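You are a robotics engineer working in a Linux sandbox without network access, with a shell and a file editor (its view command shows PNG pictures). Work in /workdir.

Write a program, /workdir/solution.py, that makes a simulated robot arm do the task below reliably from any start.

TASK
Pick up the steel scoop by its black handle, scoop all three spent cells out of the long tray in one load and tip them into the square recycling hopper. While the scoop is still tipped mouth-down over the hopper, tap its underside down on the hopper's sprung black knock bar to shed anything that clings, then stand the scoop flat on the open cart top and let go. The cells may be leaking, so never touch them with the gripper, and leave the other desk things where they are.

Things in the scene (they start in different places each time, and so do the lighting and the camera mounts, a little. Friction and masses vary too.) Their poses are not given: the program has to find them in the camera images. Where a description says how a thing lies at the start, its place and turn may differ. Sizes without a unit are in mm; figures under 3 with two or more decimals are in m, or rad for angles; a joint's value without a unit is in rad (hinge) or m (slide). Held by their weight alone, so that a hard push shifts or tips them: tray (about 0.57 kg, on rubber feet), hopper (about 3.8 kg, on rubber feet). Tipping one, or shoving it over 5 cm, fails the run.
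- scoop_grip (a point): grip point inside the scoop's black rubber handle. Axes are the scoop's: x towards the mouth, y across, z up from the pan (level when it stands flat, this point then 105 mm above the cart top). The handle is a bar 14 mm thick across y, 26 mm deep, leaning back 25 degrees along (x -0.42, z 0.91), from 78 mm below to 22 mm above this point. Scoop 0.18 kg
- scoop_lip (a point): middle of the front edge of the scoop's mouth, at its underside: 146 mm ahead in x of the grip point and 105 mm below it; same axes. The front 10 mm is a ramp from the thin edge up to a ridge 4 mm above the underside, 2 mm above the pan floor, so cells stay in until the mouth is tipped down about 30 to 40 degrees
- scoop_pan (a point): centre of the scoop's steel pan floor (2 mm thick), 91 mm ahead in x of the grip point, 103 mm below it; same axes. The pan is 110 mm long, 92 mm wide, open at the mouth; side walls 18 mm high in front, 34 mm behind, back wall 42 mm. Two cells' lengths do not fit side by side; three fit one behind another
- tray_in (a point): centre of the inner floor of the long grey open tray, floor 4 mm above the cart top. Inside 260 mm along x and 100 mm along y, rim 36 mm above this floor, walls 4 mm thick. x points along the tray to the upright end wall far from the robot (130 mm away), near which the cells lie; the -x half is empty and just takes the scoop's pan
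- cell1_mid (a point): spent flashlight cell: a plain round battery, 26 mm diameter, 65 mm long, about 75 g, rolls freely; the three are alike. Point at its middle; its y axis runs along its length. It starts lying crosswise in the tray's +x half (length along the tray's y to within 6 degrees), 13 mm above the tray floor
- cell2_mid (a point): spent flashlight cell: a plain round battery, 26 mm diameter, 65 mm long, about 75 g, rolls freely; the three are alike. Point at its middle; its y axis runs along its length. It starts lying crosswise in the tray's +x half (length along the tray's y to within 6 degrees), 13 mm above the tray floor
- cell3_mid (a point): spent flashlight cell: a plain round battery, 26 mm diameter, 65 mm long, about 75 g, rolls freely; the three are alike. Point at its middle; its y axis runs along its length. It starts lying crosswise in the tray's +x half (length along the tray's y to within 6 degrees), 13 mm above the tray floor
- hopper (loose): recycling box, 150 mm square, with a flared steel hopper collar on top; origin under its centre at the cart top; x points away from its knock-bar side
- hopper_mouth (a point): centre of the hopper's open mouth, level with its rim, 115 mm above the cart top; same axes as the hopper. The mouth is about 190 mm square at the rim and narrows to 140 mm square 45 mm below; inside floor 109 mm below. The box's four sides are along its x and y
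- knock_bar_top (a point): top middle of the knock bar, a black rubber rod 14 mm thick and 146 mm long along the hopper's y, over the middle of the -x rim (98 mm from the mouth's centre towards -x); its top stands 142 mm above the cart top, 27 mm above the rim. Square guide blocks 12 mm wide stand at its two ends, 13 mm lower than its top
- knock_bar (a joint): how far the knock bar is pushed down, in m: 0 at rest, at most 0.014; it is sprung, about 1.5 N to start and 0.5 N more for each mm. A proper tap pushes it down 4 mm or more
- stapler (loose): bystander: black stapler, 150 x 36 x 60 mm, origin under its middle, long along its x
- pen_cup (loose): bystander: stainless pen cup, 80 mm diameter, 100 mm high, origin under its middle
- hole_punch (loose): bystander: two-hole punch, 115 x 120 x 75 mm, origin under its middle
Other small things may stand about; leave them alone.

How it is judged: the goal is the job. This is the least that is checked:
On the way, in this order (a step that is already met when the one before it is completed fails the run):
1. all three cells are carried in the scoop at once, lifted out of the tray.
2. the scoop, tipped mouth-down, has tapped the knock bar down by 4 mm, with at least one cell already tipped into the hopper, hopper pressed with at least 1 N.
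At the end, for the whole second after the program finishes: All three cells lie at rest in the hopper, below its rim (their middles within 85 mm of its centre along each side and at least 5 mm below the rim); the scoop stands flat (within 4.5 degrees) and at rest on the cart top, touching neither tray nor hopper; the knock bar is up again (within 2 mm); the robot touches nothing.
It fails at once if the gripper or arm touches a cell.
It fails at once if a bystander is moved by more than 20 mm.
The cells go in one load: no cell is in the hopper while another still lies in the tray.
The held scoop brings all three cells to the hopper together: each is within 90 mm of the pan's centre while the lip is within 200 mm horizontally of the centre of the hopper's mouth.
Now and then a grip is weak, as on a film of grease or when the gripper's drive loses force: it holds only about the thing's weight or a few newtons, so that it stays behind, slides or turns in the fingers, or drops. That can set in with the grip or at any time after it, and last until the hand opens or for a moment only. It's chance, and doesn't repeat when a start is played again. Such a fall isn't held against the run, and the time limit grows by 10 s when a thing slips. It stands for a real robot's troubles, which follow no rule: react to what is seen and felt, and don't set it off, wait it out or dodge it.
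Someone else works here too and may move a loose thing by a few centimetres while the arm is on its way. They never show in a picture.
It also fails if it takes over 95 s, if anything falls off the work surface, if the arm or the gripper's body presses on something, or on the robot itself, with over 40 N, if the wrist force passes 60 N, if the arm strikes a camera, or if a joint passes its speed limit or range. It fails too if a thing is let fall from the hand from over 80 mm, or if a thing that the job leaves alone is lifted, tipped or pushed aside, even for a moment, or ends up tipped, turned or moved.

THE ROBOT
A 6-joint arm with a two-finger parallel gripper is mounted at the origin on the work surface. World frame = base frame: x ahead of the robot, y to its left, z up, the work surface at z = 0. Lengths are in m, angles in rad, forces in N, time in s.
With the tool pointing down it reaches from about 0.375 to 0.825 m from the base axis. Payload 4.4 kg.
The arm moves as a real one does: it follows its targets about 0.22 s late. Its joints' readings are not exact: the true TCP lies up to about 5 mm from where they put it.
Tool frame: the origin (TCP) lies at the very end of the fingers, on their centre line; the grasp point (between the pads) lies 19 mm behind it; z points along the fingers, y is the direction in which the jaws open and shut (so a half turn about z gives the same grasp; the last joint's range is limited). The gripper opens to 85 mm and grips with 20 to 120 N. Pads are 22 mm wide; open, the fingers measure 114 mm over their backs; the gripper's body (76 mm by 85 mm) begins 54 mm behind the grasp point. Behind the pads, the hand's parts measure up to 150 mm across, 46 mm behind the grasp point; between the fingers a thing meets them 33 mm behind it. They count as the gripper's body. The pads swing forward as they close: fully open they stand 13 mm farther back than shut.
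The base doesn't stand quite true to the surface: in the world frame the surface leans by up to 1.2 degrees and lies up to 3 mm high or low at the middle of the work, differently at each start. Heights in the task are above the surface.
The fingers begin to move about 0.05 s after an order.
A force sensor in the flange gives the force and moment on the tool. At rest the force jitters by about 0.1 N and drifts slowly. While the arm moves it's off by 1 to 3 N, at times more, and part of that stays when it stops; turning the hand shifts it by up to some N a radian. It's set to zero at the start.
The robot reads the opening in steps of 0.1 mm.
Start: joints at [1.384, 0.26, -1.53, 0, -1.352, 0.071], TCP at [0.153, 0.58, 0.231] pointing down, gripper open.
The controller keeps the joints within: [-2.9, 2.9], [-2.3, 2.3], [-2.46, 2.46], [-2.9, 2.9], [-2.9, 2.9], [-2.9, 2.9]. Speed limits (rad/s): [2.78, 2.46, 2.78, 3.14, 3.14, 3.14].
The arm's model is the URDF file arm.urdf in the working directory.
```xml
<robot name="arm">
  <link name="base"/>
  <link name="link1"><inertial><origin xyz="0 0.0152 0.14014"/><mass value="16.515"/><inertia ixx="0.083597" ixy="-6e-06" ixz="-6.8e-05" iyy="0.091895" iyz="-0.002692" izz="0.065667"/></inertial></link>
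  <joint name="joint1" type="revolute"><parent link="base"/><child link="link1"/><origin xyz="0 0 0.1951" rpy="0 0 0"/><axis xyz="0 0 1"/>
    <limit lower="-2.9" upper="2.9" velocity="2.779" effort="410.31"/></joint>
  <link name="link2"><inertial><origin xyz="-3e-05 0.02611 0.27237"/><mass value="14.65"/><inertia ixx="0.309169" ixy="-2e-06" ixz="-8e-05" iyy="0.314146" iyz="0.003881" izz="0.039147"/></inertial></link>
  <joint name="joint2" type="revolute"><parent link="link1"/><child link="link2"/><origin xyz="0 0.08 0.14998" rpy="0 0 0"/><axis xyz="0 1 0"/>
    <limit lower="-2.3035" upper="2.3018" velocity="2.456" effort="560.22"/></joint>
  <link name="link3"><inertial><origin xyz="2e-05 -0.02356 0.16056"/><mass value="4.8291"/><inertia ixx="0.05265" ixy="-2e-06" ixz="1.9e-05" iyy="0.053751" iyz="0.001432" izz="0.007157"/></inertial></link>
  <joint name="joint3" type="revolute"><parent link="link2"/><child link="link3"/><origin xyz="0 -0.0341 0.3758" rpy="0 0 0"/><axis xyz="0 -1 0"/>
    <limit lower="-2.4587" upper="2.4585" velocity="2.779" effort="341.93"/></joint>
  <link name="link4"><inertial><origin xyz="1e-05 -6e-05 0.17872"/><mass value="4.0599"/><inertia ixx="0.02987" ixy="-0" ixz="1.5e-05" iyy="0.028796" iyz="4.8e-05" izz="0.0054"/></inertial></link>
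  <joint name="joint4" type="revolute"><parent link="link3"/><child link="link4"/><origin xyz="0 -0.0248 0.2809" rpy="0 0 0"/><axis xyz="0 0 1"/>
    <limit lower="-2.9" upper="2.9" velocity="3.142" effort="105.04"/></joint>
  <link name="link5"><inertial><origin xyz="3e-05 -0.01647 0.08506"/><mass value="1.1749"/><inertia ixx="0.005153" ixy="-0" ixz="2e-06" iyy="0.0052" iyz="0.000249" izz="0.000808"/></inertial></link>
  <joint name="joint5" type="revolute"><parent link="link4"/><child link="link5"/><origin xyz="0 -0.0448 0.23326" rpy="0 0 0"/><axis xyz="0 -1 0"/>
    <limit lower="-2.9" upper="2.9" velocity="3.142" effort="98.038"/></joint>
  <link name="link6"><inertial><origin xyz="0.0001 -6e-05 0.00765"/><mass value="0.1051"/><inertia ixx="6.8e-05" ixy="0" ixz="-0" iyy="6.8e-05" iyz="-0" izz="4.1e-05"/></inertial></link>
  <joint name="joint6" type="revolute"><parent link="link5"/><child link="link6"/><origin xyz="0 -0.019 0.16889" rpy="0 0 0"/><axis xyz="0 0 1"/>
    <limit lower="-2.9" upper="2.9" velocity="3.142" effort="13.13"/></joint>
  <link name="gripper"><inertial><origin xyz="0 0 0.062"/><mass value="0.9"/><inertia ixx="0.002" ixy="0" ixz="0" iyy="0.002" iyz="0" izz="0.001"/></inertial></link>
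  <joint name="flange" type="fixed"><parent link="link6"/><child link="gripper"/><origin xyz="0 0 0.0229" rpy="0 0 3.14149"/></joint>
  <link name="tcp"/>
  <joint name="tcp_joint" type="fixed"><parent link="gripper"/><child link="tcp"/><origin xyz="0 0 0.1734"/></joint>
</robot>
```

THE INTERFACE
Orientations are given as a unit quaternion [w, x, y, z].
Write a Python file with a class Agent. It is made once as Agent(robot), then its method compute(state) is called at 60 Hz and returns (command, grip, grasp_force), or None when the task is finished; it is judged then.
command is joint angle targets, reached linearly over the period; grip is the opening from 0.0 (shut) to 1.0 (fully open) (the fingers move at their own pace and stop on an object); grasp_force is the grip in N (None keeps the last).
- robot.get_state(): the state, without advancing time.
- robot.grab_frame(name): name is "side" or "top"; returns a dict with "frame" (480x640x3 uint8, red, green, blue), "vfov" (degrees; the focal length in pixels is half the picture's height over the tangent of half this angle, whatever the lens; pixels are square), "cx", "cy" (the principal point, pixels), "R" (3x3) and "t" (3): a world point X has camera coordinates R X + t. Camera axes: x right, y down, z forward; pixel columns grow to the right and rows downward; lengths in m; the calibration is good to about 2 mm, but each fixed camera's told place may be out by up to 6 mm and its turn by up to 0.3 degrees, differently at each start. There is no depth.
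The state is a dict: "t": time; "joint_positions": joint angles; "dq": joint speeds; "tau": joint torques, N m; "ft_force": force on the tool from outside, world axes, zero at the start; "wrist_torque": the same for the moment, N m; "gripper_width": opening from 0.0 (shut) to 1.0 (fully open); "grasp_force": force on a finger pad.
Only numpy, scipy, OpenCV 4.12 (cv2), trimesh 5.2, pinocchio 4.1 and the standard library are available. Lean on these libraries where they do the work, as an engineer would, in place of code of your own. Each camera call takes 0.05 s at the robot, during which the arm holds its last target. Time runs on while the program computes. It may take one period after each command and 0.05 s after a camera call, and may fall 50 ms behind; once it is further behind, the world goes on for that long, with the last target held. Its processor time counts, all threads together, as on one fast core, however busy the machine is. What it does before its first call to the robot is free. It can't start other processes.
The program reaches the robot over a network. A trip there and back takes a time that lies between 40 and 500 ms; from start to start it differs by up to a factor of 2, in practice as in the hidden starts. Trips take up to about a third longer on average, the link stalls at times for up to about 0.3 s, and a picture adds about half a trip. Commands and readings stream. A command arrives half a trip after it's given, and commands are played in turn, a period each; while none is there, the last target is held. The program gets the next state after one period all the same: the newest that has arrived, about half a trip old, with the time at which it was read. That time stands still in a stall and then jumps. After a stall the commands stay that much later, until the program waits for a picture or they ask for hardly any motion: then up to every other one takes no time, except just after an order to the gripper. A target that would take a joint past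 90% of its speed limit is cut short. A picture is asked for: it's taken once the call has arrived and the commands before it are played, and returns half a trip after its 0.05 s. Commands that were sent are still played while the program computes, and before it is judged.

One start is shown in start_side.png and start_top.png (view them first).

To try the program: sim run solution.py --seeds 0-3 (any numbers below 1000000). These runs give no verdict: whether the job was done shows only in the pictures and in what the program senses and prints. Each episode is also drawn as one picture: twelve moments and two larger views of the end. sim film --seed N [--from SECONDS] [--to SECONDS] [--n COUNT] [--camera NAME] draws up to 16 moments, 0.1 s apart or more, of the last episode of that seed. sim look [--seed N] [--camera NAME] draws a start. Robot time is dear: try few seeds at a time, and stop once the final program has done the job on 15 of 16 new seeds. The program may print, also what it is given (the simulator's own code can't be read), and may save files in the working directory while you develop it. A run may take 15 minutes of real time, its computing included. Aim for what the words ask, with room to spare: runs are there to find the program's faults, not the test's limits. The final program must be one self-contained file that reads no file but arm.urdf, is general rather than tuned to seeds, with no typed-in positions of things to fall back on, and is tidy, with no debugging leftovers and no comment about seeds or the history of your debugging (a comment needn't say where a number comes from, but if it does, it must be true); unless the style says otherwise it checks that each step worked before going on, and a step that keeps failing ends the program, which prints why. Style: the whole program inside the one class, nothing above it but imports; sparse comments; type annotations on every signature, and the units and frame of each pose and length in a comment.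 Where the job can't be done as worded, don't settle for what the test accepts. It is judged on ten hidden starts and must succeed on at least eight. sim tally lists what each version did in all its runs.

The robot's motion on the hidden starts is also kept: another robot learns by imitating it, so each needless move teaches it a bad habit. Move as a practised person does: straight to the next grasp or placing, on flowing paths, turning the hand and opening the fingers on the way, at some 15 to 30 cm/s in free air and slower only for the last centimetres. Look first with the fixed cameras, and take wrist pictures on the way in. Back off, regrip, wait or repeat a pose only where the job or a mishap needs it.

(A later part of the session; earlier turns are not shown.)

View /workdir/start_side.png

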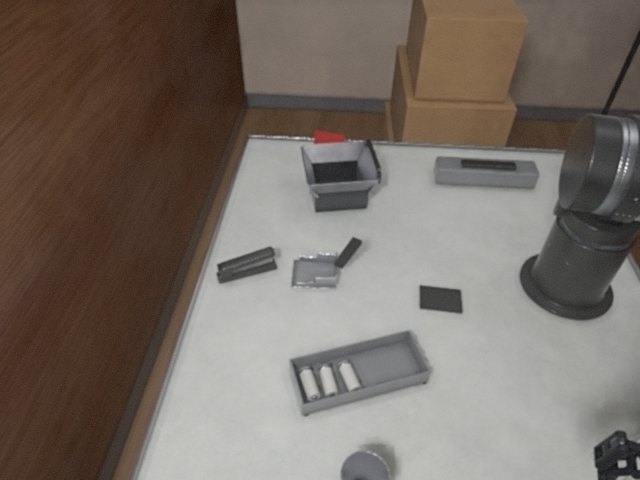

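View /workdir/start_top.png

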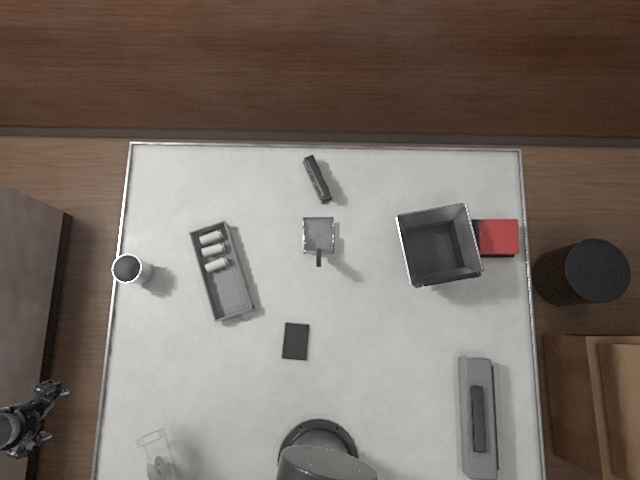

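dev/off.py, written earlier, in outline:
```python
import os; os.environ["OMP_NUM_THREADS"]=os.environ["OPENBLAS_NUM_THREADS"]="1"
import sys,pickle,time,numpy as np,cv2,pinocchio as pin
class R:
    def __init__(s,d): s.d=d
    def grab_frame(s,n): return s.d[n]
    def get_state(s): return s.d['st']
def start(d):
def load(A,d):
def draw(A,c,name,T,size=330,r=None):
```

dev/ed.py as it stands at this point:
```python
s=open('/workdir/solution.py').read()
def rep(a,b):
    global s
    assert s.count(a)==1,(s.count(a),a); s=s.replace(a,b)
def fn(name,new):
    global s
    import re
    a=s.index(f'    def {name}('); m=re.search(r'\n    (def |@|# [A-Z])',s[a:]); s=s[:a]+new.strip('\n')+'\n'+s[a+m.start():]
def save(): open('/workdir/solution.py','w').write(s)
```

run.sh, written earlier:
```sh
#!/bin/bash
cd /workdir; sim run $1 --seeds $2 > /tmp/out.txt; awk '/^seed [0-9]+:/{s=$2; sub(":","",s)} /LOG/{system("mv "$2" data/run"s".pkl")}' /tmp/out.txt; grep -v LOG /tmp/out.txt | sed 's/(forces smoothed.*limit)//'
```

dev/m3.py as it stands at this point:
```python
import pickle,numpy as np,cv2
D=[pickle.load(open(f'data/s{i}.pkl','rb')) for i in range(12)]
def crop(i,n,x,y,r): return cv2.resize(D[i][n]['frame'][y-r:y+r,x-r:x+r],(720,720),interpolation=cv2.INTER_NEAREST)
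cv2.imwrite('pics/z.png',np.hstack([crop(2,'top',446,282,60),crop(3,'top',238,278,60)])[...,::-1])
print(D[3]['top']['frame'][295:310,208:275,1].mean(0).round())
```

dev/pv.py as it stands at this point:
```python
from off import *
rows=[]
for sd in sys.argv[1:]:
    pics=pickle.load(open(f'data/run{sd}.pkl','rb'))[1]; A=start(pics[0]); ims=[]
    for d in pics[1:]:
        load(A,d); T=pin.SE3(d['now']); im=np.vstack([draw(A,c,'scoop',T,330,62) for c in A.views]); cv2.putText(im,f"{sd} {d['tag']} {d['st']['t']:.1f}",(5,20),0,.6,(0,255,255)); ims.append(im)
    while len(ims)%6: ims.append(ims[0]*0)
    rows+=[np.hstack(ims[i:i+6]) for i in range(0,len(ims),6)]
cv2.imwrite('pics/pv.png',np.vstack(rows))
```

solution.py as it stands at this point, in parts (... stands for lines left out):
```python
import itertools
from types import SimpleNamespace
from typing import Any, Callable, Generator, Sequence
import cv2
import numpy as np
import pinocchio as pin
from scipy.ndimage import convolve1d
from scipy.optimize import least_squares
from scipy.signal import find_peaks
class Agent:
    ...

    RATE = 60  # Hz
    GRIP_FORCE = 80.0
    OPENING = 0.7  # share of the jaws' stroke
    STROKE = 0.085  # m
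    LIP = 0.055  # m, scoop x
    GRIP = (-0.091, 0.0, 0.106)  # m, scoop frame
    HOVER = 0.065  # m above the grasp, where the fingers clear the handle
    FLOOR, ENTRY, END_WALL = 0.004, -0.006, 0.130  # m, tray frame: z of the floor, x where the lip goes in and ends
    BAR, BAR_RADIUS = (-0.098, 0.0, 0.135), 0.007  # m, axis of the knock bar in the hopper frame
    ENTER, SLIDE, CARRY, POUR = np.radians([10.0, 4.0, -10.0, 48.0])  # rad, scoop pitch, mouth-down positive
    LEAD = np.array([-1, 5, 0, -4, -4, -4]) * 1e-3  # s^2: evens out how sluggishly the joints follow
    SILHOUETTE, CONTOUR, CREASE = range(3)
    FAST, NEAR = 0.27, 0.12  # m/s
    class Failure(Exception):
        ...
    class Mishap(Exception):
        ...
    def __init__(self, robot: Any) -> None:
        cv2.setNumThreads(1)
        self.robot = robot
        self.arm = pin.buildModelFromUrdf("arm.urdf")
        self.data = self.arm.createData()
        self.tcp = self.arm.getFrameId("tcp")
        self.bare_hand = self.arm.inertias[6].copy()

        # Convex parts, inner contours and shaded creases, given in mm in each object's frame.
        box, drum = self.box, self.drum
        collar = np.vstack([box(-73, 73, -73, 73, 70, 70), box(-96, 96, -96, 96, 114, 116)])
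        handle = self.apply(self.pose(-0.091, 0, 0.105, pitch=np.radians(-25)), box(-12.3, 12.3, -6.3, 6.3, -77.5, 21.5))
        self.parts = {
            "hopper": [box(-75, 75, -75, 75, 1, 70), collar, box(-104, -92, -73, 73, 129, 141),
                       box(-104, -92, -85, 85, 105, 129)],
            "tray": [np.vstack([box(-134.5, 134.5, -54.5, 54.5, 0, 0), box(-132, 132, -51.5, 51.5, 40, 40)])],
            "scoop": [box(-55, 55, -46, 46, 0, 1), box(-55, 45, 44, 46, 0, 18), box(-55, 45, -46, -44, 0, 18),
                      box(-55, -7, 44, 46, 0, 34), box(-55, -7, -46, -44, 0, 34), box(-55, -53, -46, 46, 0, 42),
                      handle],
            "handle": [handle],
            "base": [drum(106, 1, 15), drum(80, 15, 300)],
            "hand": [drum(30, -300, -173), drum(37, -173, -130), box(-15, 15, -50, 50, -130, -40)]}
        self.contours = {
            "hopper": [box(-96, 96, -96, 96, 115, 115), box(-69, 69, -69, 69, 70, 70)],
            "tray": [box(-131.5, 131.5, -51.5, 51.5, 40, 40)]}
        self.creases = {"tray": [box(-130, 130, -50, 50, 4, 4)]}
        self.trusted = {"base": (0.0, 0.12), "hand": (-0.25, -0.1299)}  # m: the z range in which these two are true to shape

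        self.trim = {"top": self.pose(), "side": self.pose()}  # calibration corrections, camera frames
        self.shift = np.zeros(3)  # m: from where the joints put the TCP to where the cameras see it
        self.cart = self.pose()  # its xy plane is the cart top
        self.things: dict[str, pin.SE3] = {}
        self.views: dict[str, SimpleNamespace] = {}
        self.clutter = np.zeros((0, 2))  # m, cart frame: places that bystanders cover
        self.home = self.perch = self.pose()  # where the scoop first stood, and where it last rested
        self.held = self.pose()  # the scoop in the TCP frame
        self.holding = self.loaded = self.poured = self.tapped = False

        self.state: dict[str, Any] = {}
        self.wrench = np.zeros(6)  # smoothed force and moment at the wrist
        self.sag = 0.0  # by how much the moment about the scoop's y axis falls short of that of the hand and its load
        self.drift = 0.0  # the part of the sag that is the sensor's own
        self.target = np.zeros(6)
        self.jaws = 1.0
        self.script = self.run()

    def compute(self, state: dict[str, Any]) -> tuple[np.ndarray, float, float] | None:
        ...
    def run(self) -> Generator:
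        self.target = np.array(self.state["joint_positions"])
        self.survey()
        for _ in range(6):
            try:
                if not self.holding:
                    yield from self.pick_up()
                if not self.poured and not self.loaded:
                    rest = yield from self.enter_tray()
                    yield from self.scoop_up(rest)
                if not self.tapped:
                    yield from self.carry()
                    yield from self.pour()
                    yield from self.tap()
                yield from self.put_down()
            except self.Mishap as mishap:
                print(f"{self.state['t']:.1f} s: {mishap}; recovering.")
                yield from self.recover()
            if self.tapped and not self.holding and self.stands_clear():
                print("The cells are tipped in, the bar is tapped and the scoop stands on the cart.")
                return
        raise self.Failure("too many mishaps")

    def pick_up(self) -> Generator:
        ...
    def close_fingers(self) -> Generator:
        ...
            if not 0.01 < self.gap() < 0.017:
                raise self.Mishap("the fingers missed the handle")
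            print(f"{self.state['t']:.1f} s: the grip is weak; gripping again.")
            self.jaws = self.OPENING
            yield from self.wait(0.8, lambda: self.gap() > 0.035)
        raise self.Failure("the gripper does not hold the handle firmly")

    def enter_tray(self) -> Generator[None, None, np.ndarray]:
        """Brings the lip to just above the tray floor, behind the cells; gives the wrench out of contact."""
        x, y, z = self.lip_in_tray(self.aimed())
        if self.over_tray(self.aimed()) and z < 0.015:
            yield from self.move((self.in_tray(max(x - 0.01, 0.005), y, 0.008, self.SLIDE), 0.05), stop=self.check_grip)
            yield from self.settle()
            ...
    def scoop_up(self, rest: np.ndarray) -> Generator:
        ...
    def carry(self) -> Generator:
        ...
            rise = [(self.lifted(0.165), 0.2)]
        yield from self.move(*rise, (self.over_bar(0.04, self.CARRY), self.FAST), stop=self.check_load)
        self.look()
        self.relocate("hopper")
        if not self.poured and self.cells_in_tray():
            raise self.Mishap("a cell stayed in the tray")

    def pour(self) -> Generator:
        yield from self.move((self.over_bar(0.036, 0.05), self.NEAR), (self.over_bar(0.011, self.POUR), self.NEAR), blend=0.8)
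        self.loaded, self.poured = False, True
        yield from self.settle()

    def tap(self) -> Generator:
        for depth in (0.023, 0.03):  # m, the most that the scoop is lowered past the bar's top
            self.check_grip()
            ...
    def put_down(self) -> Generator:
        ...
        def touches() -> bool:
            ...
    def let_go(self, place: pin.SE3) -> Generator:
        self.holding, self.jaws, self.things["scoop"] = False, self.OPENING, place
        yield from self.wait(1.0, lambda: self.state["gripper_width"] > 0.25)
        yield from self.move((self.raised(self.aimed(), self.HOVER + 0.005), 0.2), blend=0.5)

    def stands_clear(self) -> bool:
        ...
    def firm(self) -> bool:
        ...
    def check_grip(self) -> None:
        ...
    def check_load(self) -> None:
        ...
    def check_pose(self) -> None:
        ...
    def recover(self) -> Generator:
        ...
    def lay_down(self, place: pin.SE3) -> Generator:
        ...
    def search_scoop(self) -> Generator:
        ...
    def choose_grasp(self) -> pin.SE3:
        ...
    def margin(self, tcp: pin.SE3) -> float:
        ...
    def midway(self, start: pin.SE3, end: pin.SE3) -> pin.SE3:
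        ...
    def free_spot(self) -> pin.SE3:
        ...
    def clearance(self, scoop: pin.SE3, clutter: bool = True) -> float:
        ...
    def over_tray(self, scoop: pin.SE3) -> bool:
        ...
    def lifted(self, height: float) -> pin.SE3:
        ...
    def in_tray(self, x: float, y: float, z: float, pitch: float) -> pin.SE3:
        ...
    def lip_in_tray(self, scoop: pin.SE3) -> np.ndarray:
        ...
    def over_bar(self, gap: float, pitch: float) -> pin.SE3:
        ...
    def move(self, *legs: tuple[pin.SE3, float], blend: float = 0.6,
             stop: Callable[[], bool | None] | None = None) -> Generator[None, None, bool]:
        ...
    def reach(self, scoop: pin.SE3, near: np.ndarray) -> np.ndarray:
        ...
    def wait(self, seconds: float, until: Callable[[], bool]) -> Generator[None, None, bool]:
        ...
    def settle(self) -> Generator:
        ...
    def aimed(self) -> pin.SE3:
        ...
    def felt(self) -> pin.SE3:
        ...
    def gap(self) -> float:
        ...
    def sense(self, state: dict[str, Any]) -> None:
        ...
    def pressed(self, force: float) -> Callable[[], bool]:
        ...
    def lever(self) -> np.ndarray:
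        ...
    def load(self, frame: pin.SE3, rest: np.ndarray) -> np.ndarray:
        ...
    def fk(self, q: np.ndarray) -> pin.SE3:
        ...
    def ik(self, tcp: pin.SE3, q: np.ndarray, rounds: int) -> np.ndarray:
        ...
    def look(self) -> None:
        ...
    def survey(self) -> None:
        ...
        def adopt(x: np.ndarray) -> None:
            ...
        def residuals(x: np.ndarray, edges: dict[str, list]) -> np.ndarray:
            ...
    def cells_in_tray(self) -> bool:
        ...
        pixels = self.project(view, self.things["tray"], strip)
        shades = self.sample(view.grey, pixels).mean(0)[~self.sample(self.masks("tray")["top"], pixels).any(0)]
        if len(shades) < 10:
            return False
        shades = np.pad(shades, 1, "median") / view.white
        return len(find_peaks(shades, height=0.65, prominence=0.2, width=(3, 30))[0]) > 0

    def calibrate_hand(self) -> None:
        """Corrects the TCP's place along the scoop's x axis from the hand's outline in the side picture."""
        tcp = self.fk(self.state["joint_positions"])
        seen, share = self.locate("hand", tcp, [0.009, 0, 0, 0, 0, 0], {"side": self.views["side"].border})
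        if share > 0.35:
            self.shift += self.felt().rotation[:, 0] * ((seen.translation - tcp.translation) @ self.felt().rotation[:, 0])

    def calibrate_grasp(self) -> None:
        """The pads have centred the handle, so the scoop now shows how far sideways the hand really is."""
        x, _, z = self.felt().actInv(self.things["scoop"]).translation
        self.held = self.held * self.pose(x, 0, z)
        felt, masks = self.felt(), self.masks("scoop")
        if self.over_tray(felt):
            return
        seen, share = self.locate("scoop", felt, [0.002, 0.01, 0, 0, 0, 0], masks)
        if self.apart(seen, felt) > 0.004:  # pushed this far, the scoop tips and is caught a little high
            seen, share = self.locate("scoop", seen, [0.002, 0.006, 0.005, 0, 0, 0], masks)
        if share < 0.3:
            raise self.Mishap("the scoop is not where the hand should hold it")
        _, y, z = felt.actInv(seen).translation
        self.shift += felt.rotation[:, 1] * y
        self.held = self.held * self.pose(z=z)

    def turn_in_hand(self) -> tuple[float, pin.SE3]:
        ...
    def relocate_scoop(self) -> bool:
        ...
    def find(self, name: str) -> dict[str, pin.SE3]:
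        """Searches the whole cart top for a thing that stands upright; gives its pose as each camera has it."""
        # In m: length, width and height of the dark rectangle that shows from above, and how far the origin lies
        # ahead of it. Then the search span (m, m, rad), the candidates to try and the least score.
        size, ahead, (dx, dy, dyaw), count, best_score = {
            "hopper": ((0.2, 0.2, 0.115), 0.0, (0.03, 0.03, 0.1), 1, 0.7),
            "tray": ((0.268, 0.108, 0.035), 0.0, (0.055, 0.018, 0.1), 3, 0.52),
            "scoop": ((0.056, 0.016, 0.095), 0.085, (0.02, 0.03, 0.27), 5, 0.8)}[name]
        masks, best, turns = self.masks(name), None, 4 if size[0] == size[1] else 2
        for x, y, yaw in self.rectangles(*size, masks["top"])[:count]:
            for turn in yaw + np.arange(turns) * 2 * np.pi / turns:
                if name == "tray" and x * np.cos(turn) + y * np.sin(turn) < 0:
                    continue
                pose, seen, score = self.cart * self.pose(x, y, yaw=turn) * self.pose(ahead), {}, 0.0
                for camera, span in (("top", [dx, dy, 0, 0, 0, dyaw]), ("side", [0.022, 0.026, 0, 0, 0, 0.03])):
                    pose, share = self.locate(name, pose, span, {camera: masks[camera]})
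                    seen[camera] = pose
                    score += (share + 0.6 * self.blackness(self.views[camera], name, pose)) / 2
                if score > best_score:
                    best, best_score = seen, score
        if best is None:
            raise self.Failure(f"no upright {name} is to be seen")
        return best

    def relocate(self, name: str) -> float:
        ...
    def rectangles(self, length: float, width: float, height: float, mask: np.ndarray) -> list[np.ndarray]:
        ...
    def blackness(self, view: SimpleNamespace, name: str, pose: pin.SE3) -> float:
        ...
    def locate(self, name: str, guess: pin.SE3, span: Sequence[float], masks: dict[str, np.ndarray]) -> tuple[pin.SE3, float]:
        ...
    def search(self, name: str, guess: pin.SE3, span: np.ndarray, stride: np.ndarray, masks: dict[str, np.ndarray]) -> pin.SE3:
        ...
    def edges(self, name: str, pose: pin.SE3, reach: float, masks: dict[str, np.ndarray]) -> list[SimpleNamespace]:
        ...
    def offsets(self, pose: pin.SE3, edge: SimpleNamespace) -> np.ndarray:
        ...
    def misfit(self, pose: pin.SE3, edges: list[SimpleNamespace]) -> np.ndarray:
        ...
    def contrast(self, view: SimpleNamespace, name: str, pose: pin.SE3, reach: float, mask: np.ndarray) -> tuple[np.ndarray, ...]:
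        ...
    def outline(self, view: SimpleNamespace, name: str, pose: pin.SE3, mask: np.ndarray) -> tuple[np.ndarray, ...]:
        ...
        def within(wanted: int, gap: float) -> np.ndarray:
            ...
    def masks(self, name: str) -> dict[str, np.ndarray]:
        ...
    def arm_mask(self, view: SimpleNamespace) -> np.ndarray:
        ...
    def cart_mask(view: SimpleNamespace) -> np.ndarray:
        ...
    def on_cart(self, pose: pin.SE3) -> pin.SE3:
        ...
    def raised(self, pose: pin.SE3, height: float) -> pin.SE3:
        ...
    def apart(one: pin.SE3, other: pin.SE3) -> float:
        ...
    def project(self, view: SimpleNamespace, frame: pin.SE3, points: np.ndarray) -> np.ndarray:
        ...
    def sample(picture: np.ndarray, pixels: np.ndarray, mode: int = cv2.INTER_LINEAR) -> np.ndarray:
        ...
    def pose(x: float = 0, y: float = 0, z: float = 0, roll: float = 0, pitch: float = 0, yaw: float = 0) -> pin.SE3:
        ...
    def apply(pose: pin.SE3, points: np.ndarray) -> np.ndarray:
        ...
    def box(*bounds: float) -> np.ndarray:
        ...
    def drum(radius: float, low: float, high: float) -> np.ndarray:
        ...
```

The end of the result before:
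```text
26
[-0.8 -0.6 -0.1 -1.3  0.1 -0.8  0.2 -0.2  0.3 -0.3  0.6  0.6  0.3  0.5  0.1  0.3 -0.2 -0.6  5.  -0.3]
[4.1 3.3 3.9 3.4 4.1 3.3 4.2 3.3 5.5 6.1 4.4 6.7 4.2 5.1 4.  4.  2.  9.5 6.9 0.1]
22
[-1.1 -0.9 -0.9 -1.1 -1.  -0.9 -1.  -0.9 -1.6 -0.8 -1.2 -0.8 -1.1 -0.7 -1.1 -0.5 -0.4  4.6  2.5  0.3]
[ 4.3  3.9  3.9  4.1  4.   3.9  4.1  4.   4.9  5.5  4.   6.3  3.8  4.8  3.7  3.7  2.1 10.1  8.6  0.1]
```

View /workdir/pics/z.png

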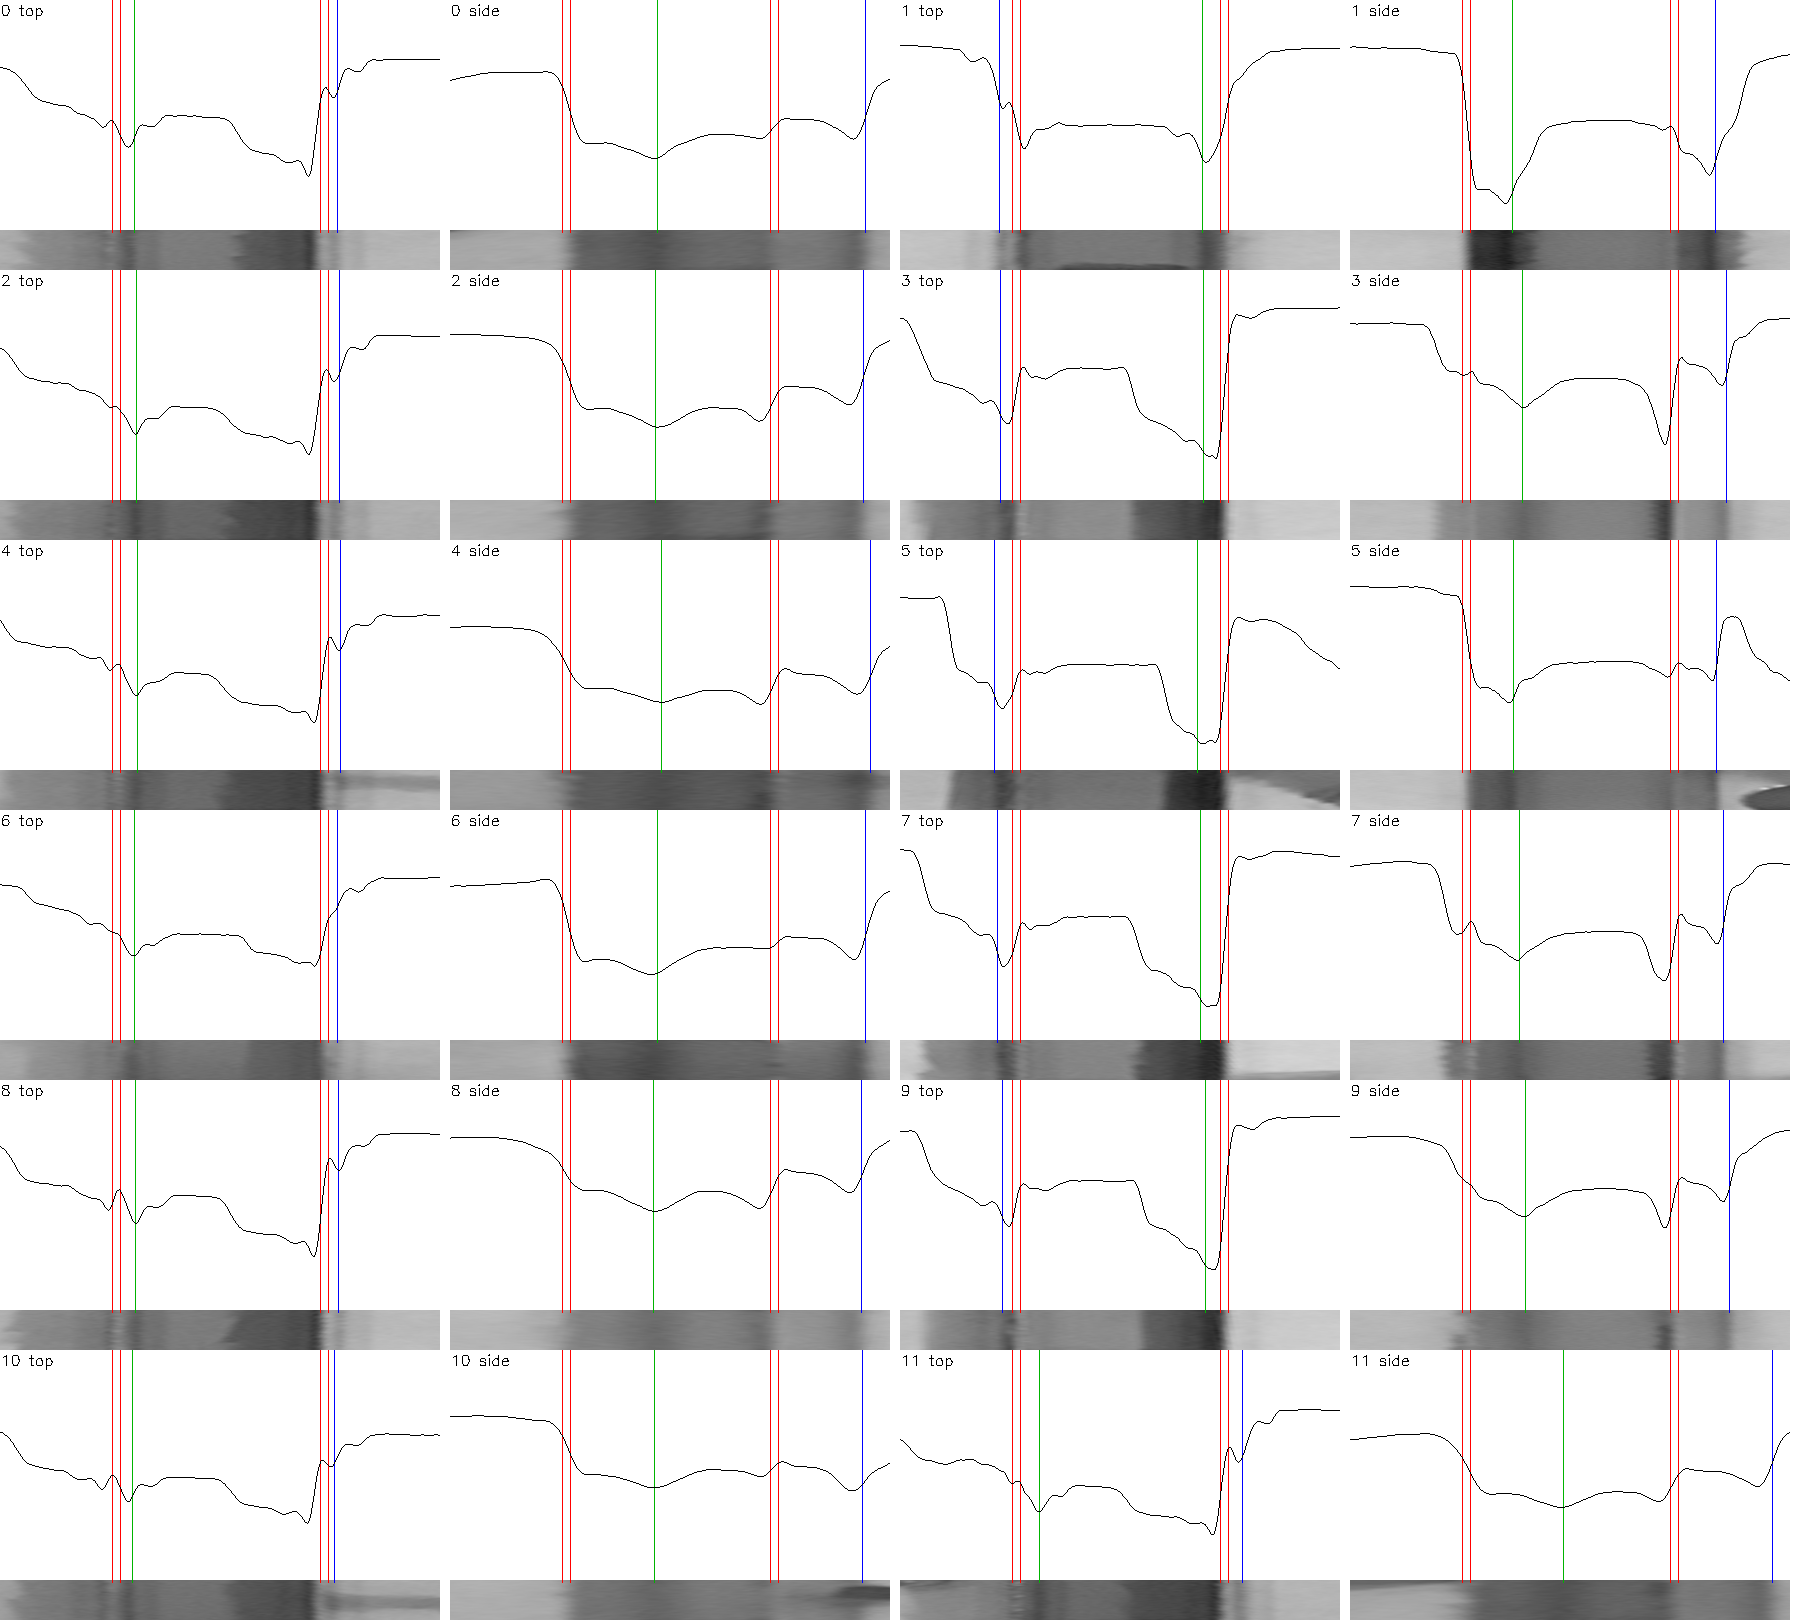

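```bash
cd /workdir; cat > dev/lat.py <<'E'
from off import *
o=[]
for i in range(12):
    A=start(pickle.load(open(f'data/s{i}.pkl','rb'))); o.append((A.things['tray'].homogeneous,A.things['scoop'].translation.copy()))
if len(sys.argv)>1: pickle.dump(o,open('/tmp/lat.pkl','wb'))
else: print([(i,round(1e3*float(a[0][:3,1]@(a[0][:3,3]-a[1]-b[0][:3,3]+b[1])),1)) for i,(a,b) in enumerate(zip(o,pickle.load(open('/tmp/lat.pkl','rb'))))])
E
python3 dev/lat.py save; cd dev; python3 - <<'E'
from ed import *
rep("box(-134.5, 134.5, -54.5, 54.5, 0, 0)","box(-135.5, 135.5, -57, 57, 2.5, 2.5)")
rep("box(-130, 130, -50, 50, 4, 4)","box(-130.5, 130.5, -50.5, 50.5, 4, 4)")
rep("(0.02, 0.03, 0.27), 5, 0.8)","(0.02, 0.03, 0.27), 5, 0.7)")
rep("""    def pour(self) -> Generator:
""","""    def pour(self) -> Generator:
        self.loaded, self.poured = False, True
""")
rep("""blend=0.8)
        self.loaded, self.poured = False, True
""","blend=0.8)\n")
save()
E
cd ..; python3 dev/lat.py; cat > dev/rel.py <<'E'
from off import *
for sd,tn in ((2,4.4),(3,3.6),(8,4.5),(9,4.5)):
    L,pics,_=pickle.load(open(f'data/run{sd}.pkl','rb')); l=min(L,key=lambda l:abs(l['t']-tn)); print(sd,'look done',pics[1]['st']['t'],'last state',max(l['t'] for l in L if l['t']<pics[1]['st']['t']-.1),l['t'],l['pos'][:3]-pics[1]['things']['scoop'][:3,3])
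rng=np.random.default_rng(0)
for sd in sys.argv[1:]:
    pics=pickle.load(open(f'data/run{sd}.pkl','rb'))[1]; A=start(pics[0]); P=dict(A.things); out=[]
    for tag,n in (('pick_up','scoop'),('enter_tray','tray'),('carry','hopper')):
        for d in [d for d in pics if d['tag']==tag][:1]:
            load(A,d); A.things[n]=P[n]; s0=A.relocate(n); T=A.things[n]; E=[]
            for k in range(8):
                a=rng.uniform(0,6.28); r=rng.uniform(.015,.04); A.things[n]=T*A.pose(r*np.cos(a),r*np.sin(a),yaw=rng.uniform(-.1,.1)); t=time.process_time(); A.relocate(n); t=time.process_time()-t; E.append(vec(T.actInv(A.things[n]))[[0,1,5]])
            out.append('%s %.2f moved %d med %s max %s %.0fms'%(n,s0,T is not P[n],np.median(E,0).round(1),abs(np.array(E)).max(0),t*1e3))
    print(sd,' | '.join(out))
E
python3 dev/rel.py 1 2 3 4 5 6 7 8 9 10 11
```

```text
[(0, -2.2), (1, 0.1), (2, -1.6), (3, 0.8), (4, -0.7), (5, 0.6), (6, -0.2), (7, 0.3), (8, -0.5), (9, 0.7), (10, -1.5), (11, -1.4)]
2 look done 4.7167 last state 4.475 4.4 [-0.004  0.007  0.083]
3 look done 4.725 last state 4.475 3.6083 [-0.1    0.168  0.109]
8 look done 4.775 last state 4.25 4.25 [-0.     0.002  0.067]
9 look done 4.8917 last state 4.55 4.5 [-0.004  0.006  0.085]
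1 scoop 0.73 moved 0 med [-1.8  0.2  1.2] max [2.9 0.3 1.5] 23ms | tray 0.80 moved 0 med [ 0.1 -0.1  0.1] max [0.2 0.2 0.2] 28ms
2 scoop 0.81 moved 1 med [ 0.  -0.2  0.4] max [0.3 0.5 0.8] 21ms | tray 0.77 moved 0 med [-0.   0.2  0. ] max [0.1 0.2 0.1] 20ms
3 scoop 0.72 moved 1 med [ 0. -0. -0.] max [0.1 0.4 0.3] 21ms | tray 0.74 moved 0 med [0.2 0.  0. ] max [0.3 0.1 0.1] 32ms
4 scoop 0.76 moved 0 med [0.7 0.2 0.6] max [0.9 0.7 1.1] 17ms | tray 0.77 moved 0 med [0.3 0.2 0. ] max [0.4 0.2 0.1] 20ms | hopper 0.77 moved 0 med [0.6 0.  0.4] max [0.9 0.1 0.5] 34ms
5 scoop 0.74 moved 0 med [-3.  -0.1  0.9] max [7.  0.3 2.1] 23ms | tray 0.75 moved 0 med [-0.3  0.1 -0.1] max [0.6 0.1 0.2] 30ms | hopper 0.79 moved 0 med [1.  0.7 0.6] max [1.2 1.  0.9] 29ms
6 scoop 0.85 moved 0 med [ 0.4 -0.3  0.5] max [0.4 0.4 0.6] 21ms | tray 0.78 moved 0 med [-3.2  0.3  0. ] max [3.4 0.4 0.1] 22ms | hopper 0.66 moved 0 med [-0.3 -0.  -0.2] max [0.4 0.2 0.3] 51ms
7 scoop 0.88 moved 0 med [0.1 0.  0. ] max [0.2 0.1 0.1] 23ms | tray 0.82 moved 0 med [0.1 0.2 0.1] max [0.1 0.2 0.1] 26ms | hopper 0.73 moved 0 med [0.8 0.  0.6] max [0.9 0.3 0.7] 31ms
8 scoop 0.69 moved 1 med [ 0.3 -0.4 -1. ] max [0.6 0.7 2.1] 15ms | tray 0.76 moved 0 med [ 0.1 -0.1  0.2] max [0.2 0.1 0.3] 20ms | hopper 0.72 moved 0 med [ 0.3 -0.1  0.4] max [0.7 0.2 0.7] 38ms
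9 scoop 0.74 moved 1 med [ 0.2 -0.  -0. ] max [0.3 0.3 0.2] 20ms | tray 0.76 moved 0 med [0.3 0.2 0. ] max [0.4 0.2 0.1] 28ms | hopper 0.77 moved 0 med [ 0.1  0.  -0.2] max [0.5 0.2 0.3] 31ms
10 scoop 0.77 moved 0 med [ 0.1 -0.1  0.2] max [0.2 0.1 0.2] 19ms | tray 0.75 moved 0 med [-0.2  0.5 -0.3] max [0.4 0.5 0.4] 20ms | hopper 0.73 moved 0 med [ 0.6 -0.1  0.2] max [0.8 0.2 0.4] 37ms
11 scoop 0.75 moved 0 med [0.4 0.3 0.4] max [0.5 0.3 0.8] 18ms | tray 0.80 moved 0 med [-0.6  0.2  0.1] max [0.7 0.3 0.1] 20ms | hopper 0.67 moved 0 med [ 0.2 -0.2  0.1] max [0.2 0.3 0.2] 34ms
```

```bash
cd /workdir/dev; python3 - <<'E'
from ed import *
rep("HOVER = 0.065","HOVER = 0.057")
rep("self.HOVER + 0.005), 0.2)","self.HOVER + 0.01), 0.2)")
rep("""        if share < 0.3:
            raise self.Mishap("the scoop is not""","""        if share < max(0.3, self.locate("scoop", seen, [0.03, 0.002, 0, 0, 0, 0], masks)[1] - 0.15):
            raise self.Mishap("the scoop is not""")
rep('''    def calibrate_hand(''','''    def hopper_looks_empty(self) -> bool:
        """Whether the top camera sees into the hopper and finds no bright patch of a cell's width there."""
        view = self.views["top"]
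        throat = self.project(view, self.things["hopper"], self.box(-63, 63, -63, 63, 70, 70)).round().astype(np.int32)
        inside = cv2.fillConvexPoly(np.zeros_like(view.arm), cv2.convexHull(throat), 1) > 0
        patches = cv2.morphologyEx(view.grey * inside, cv2.MORPH_TOPHAT, np.ones((23, 23))) > 0.1 * view.white
        print("   hopper", view.arm[inside].mean().round(2), ((view.grey[inside] - np.median(view.grey[inside])) > 0.12 * view.white).sum())
        return not view.arm[inside].any() and patches.sum() < 40

    def calibrate_hand(''')
rep("""self.stands_clear():
""","""self.stands_clear():
                if self.hopper_looks_empty():
                    raise self.Failure("no cells are to be seen in the hopper")
""")
save()
t=open('w.py').read()
for name,tag,delay,dur in (('a','enter_tray',1.2,.35),('b','scoop_up',2.6,99),('c','carry',0.0,99),('d','tap',0.1,.4),('e','enter_tray',0.05,99),('f','put_down',1.6,.3)):
    open(f'inj_{name}.py','w').write(t+f'''
Base=Agent
class Agent(Base):
    t0=None; over=False
    def compute(s,st):
        g=s.script.gi_yieldfrom
        if s.t0 is None and g and g.gi_code.co_name=={tag!r}: s.t0=len(s.log)
        k=(len(s.log)-s.t0)/60-{delay} if s.t0 is not None else -1
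        if k>0 and s.jaws>0.2: s.over=True
        if 0<k<{dur}+.4 and not s.over and st['gripper_width']>.1: st=dict(st,grasp_force=78.)
        r=super().compute(st)
        if r and 0<k<{dur} and not s.over: r=(r[0],.1635,r[2])
        return r
''')
E
cd ..; dev/run.sh dev/inj_a.py 12; dev/run.sh dev/inj_b.py 13;  dev/run.sh dev/inj_c.py 15; dev/run.sh dev/inj_e.py 23
```

```text
seed 12: ran (42.02 s, 0.92 s of it while the program computed)
  peaks : {'wrist_N': 10.85, 'joint_speed': 0.48}
  printed:
    7.8 s: the grip on the handle gave way; recovering.
      turn 41.3 [-90.2  -0.  -46.9] shift [-0.1 -7.1  0.1] lean -15.0
      turn 1.5 [-6.2  0.   2.2] shift [-1.  -8.   0.1] lean -15.0
      wall at [130.2  -0.4  -2.6]
      tap peak 5.8 at -6.0 sag -0.004
       hopper 0.0 639
    The cells are tipped in, the bar is tapped and the scoop stands on the cart.
       {'sag00': 0.043, 'sag10': 0.038, 'sag01': 0.005}
seed 12 drawn, picture: /workdir/pics/film_72_12.png
1 run
seed 13: ran (31.14 s, 1.02 s of it while the program computed)
  peaks : {'wrist_N': 20.79, 'joint_speed': 0.42}; upsets: ['scoop was moved 32 mm at 3.6 s']
  printed:
      turn 0.1 [-5.2  0.   9.6] shift [ 2.  -1.2 -0.1] lean -15.0
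      wall at [126.6  -0.   -4.1]
    17.4 s: the scoop's load does not feel right; recovering.
      turn 5.1 [ 0.7 -0.   1.9] shift [ 2.  -1.2 -0.1] lean -15.0
    Giving up: no upright scoop is to be seen.
       {'sag00': 0.005}
seed 13 drawn, picture: /workdir/pics/film_73_13.png
1 run
seed 15: ran (41.15 s, 0.85 s of it while the program computed)
  peaks : {'wrist_N': 28.46, 'joint_speed': 0.53}
  printed:
      turn -0.4 [0.4 0.  6.4] shift [-2.3  0.3 -0. ] lean -15.0
      wall at [ 1.334e+02  1.000e-01 -1.700e+00]
    17.6 s: the scoop's load does not feel right; recovering.
      wall at [129.5  -1.9   0.7]
      tap peak 6.6 at 1.7 sag -0.088
       hopper 0.0 401
    The cells are tipped in, the bar is tapped and the scoop stands on the cart.
       {'sag00': 0.008, 'sag10': 0.011, 'sag01': 0.009}
seed 15 drawn, picture: /workdir/pics/film_74_15.png
1 run
seed 23: ran (42.1 s, 0.83 s of it while the program computed)
  peaks : {'wrist_N': 8.8, 'joint_speed': 0.45}; upsets: ['scoop was moved 27 mm at 3.2 s']
  printed:
    7.6 s: the scoop's load does not feel right; recovering.
      turn 39.6 [-88.6   0.  -40. ] shift [ 5.  -5.2  0.1] lean -15.0
      turn 1.8 [ 7.9  0.  -6.3] shift [-3.9 -2.1 -0.1] lean -15.0
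      wall at [125.1  -0.3   4.4]
      tap peak 6.6 at -8.3 sag -0.037
       hopper 0.2 576
    The cells are tipped in, the bar is tapped and the scoop stands on the cart.
       {'sag00': 0.006, 'sag10': 0.054, 'sag01': 0.043}
seed 23 drawn, picture: /workdir/pics/film_75_23.png
1 run
```

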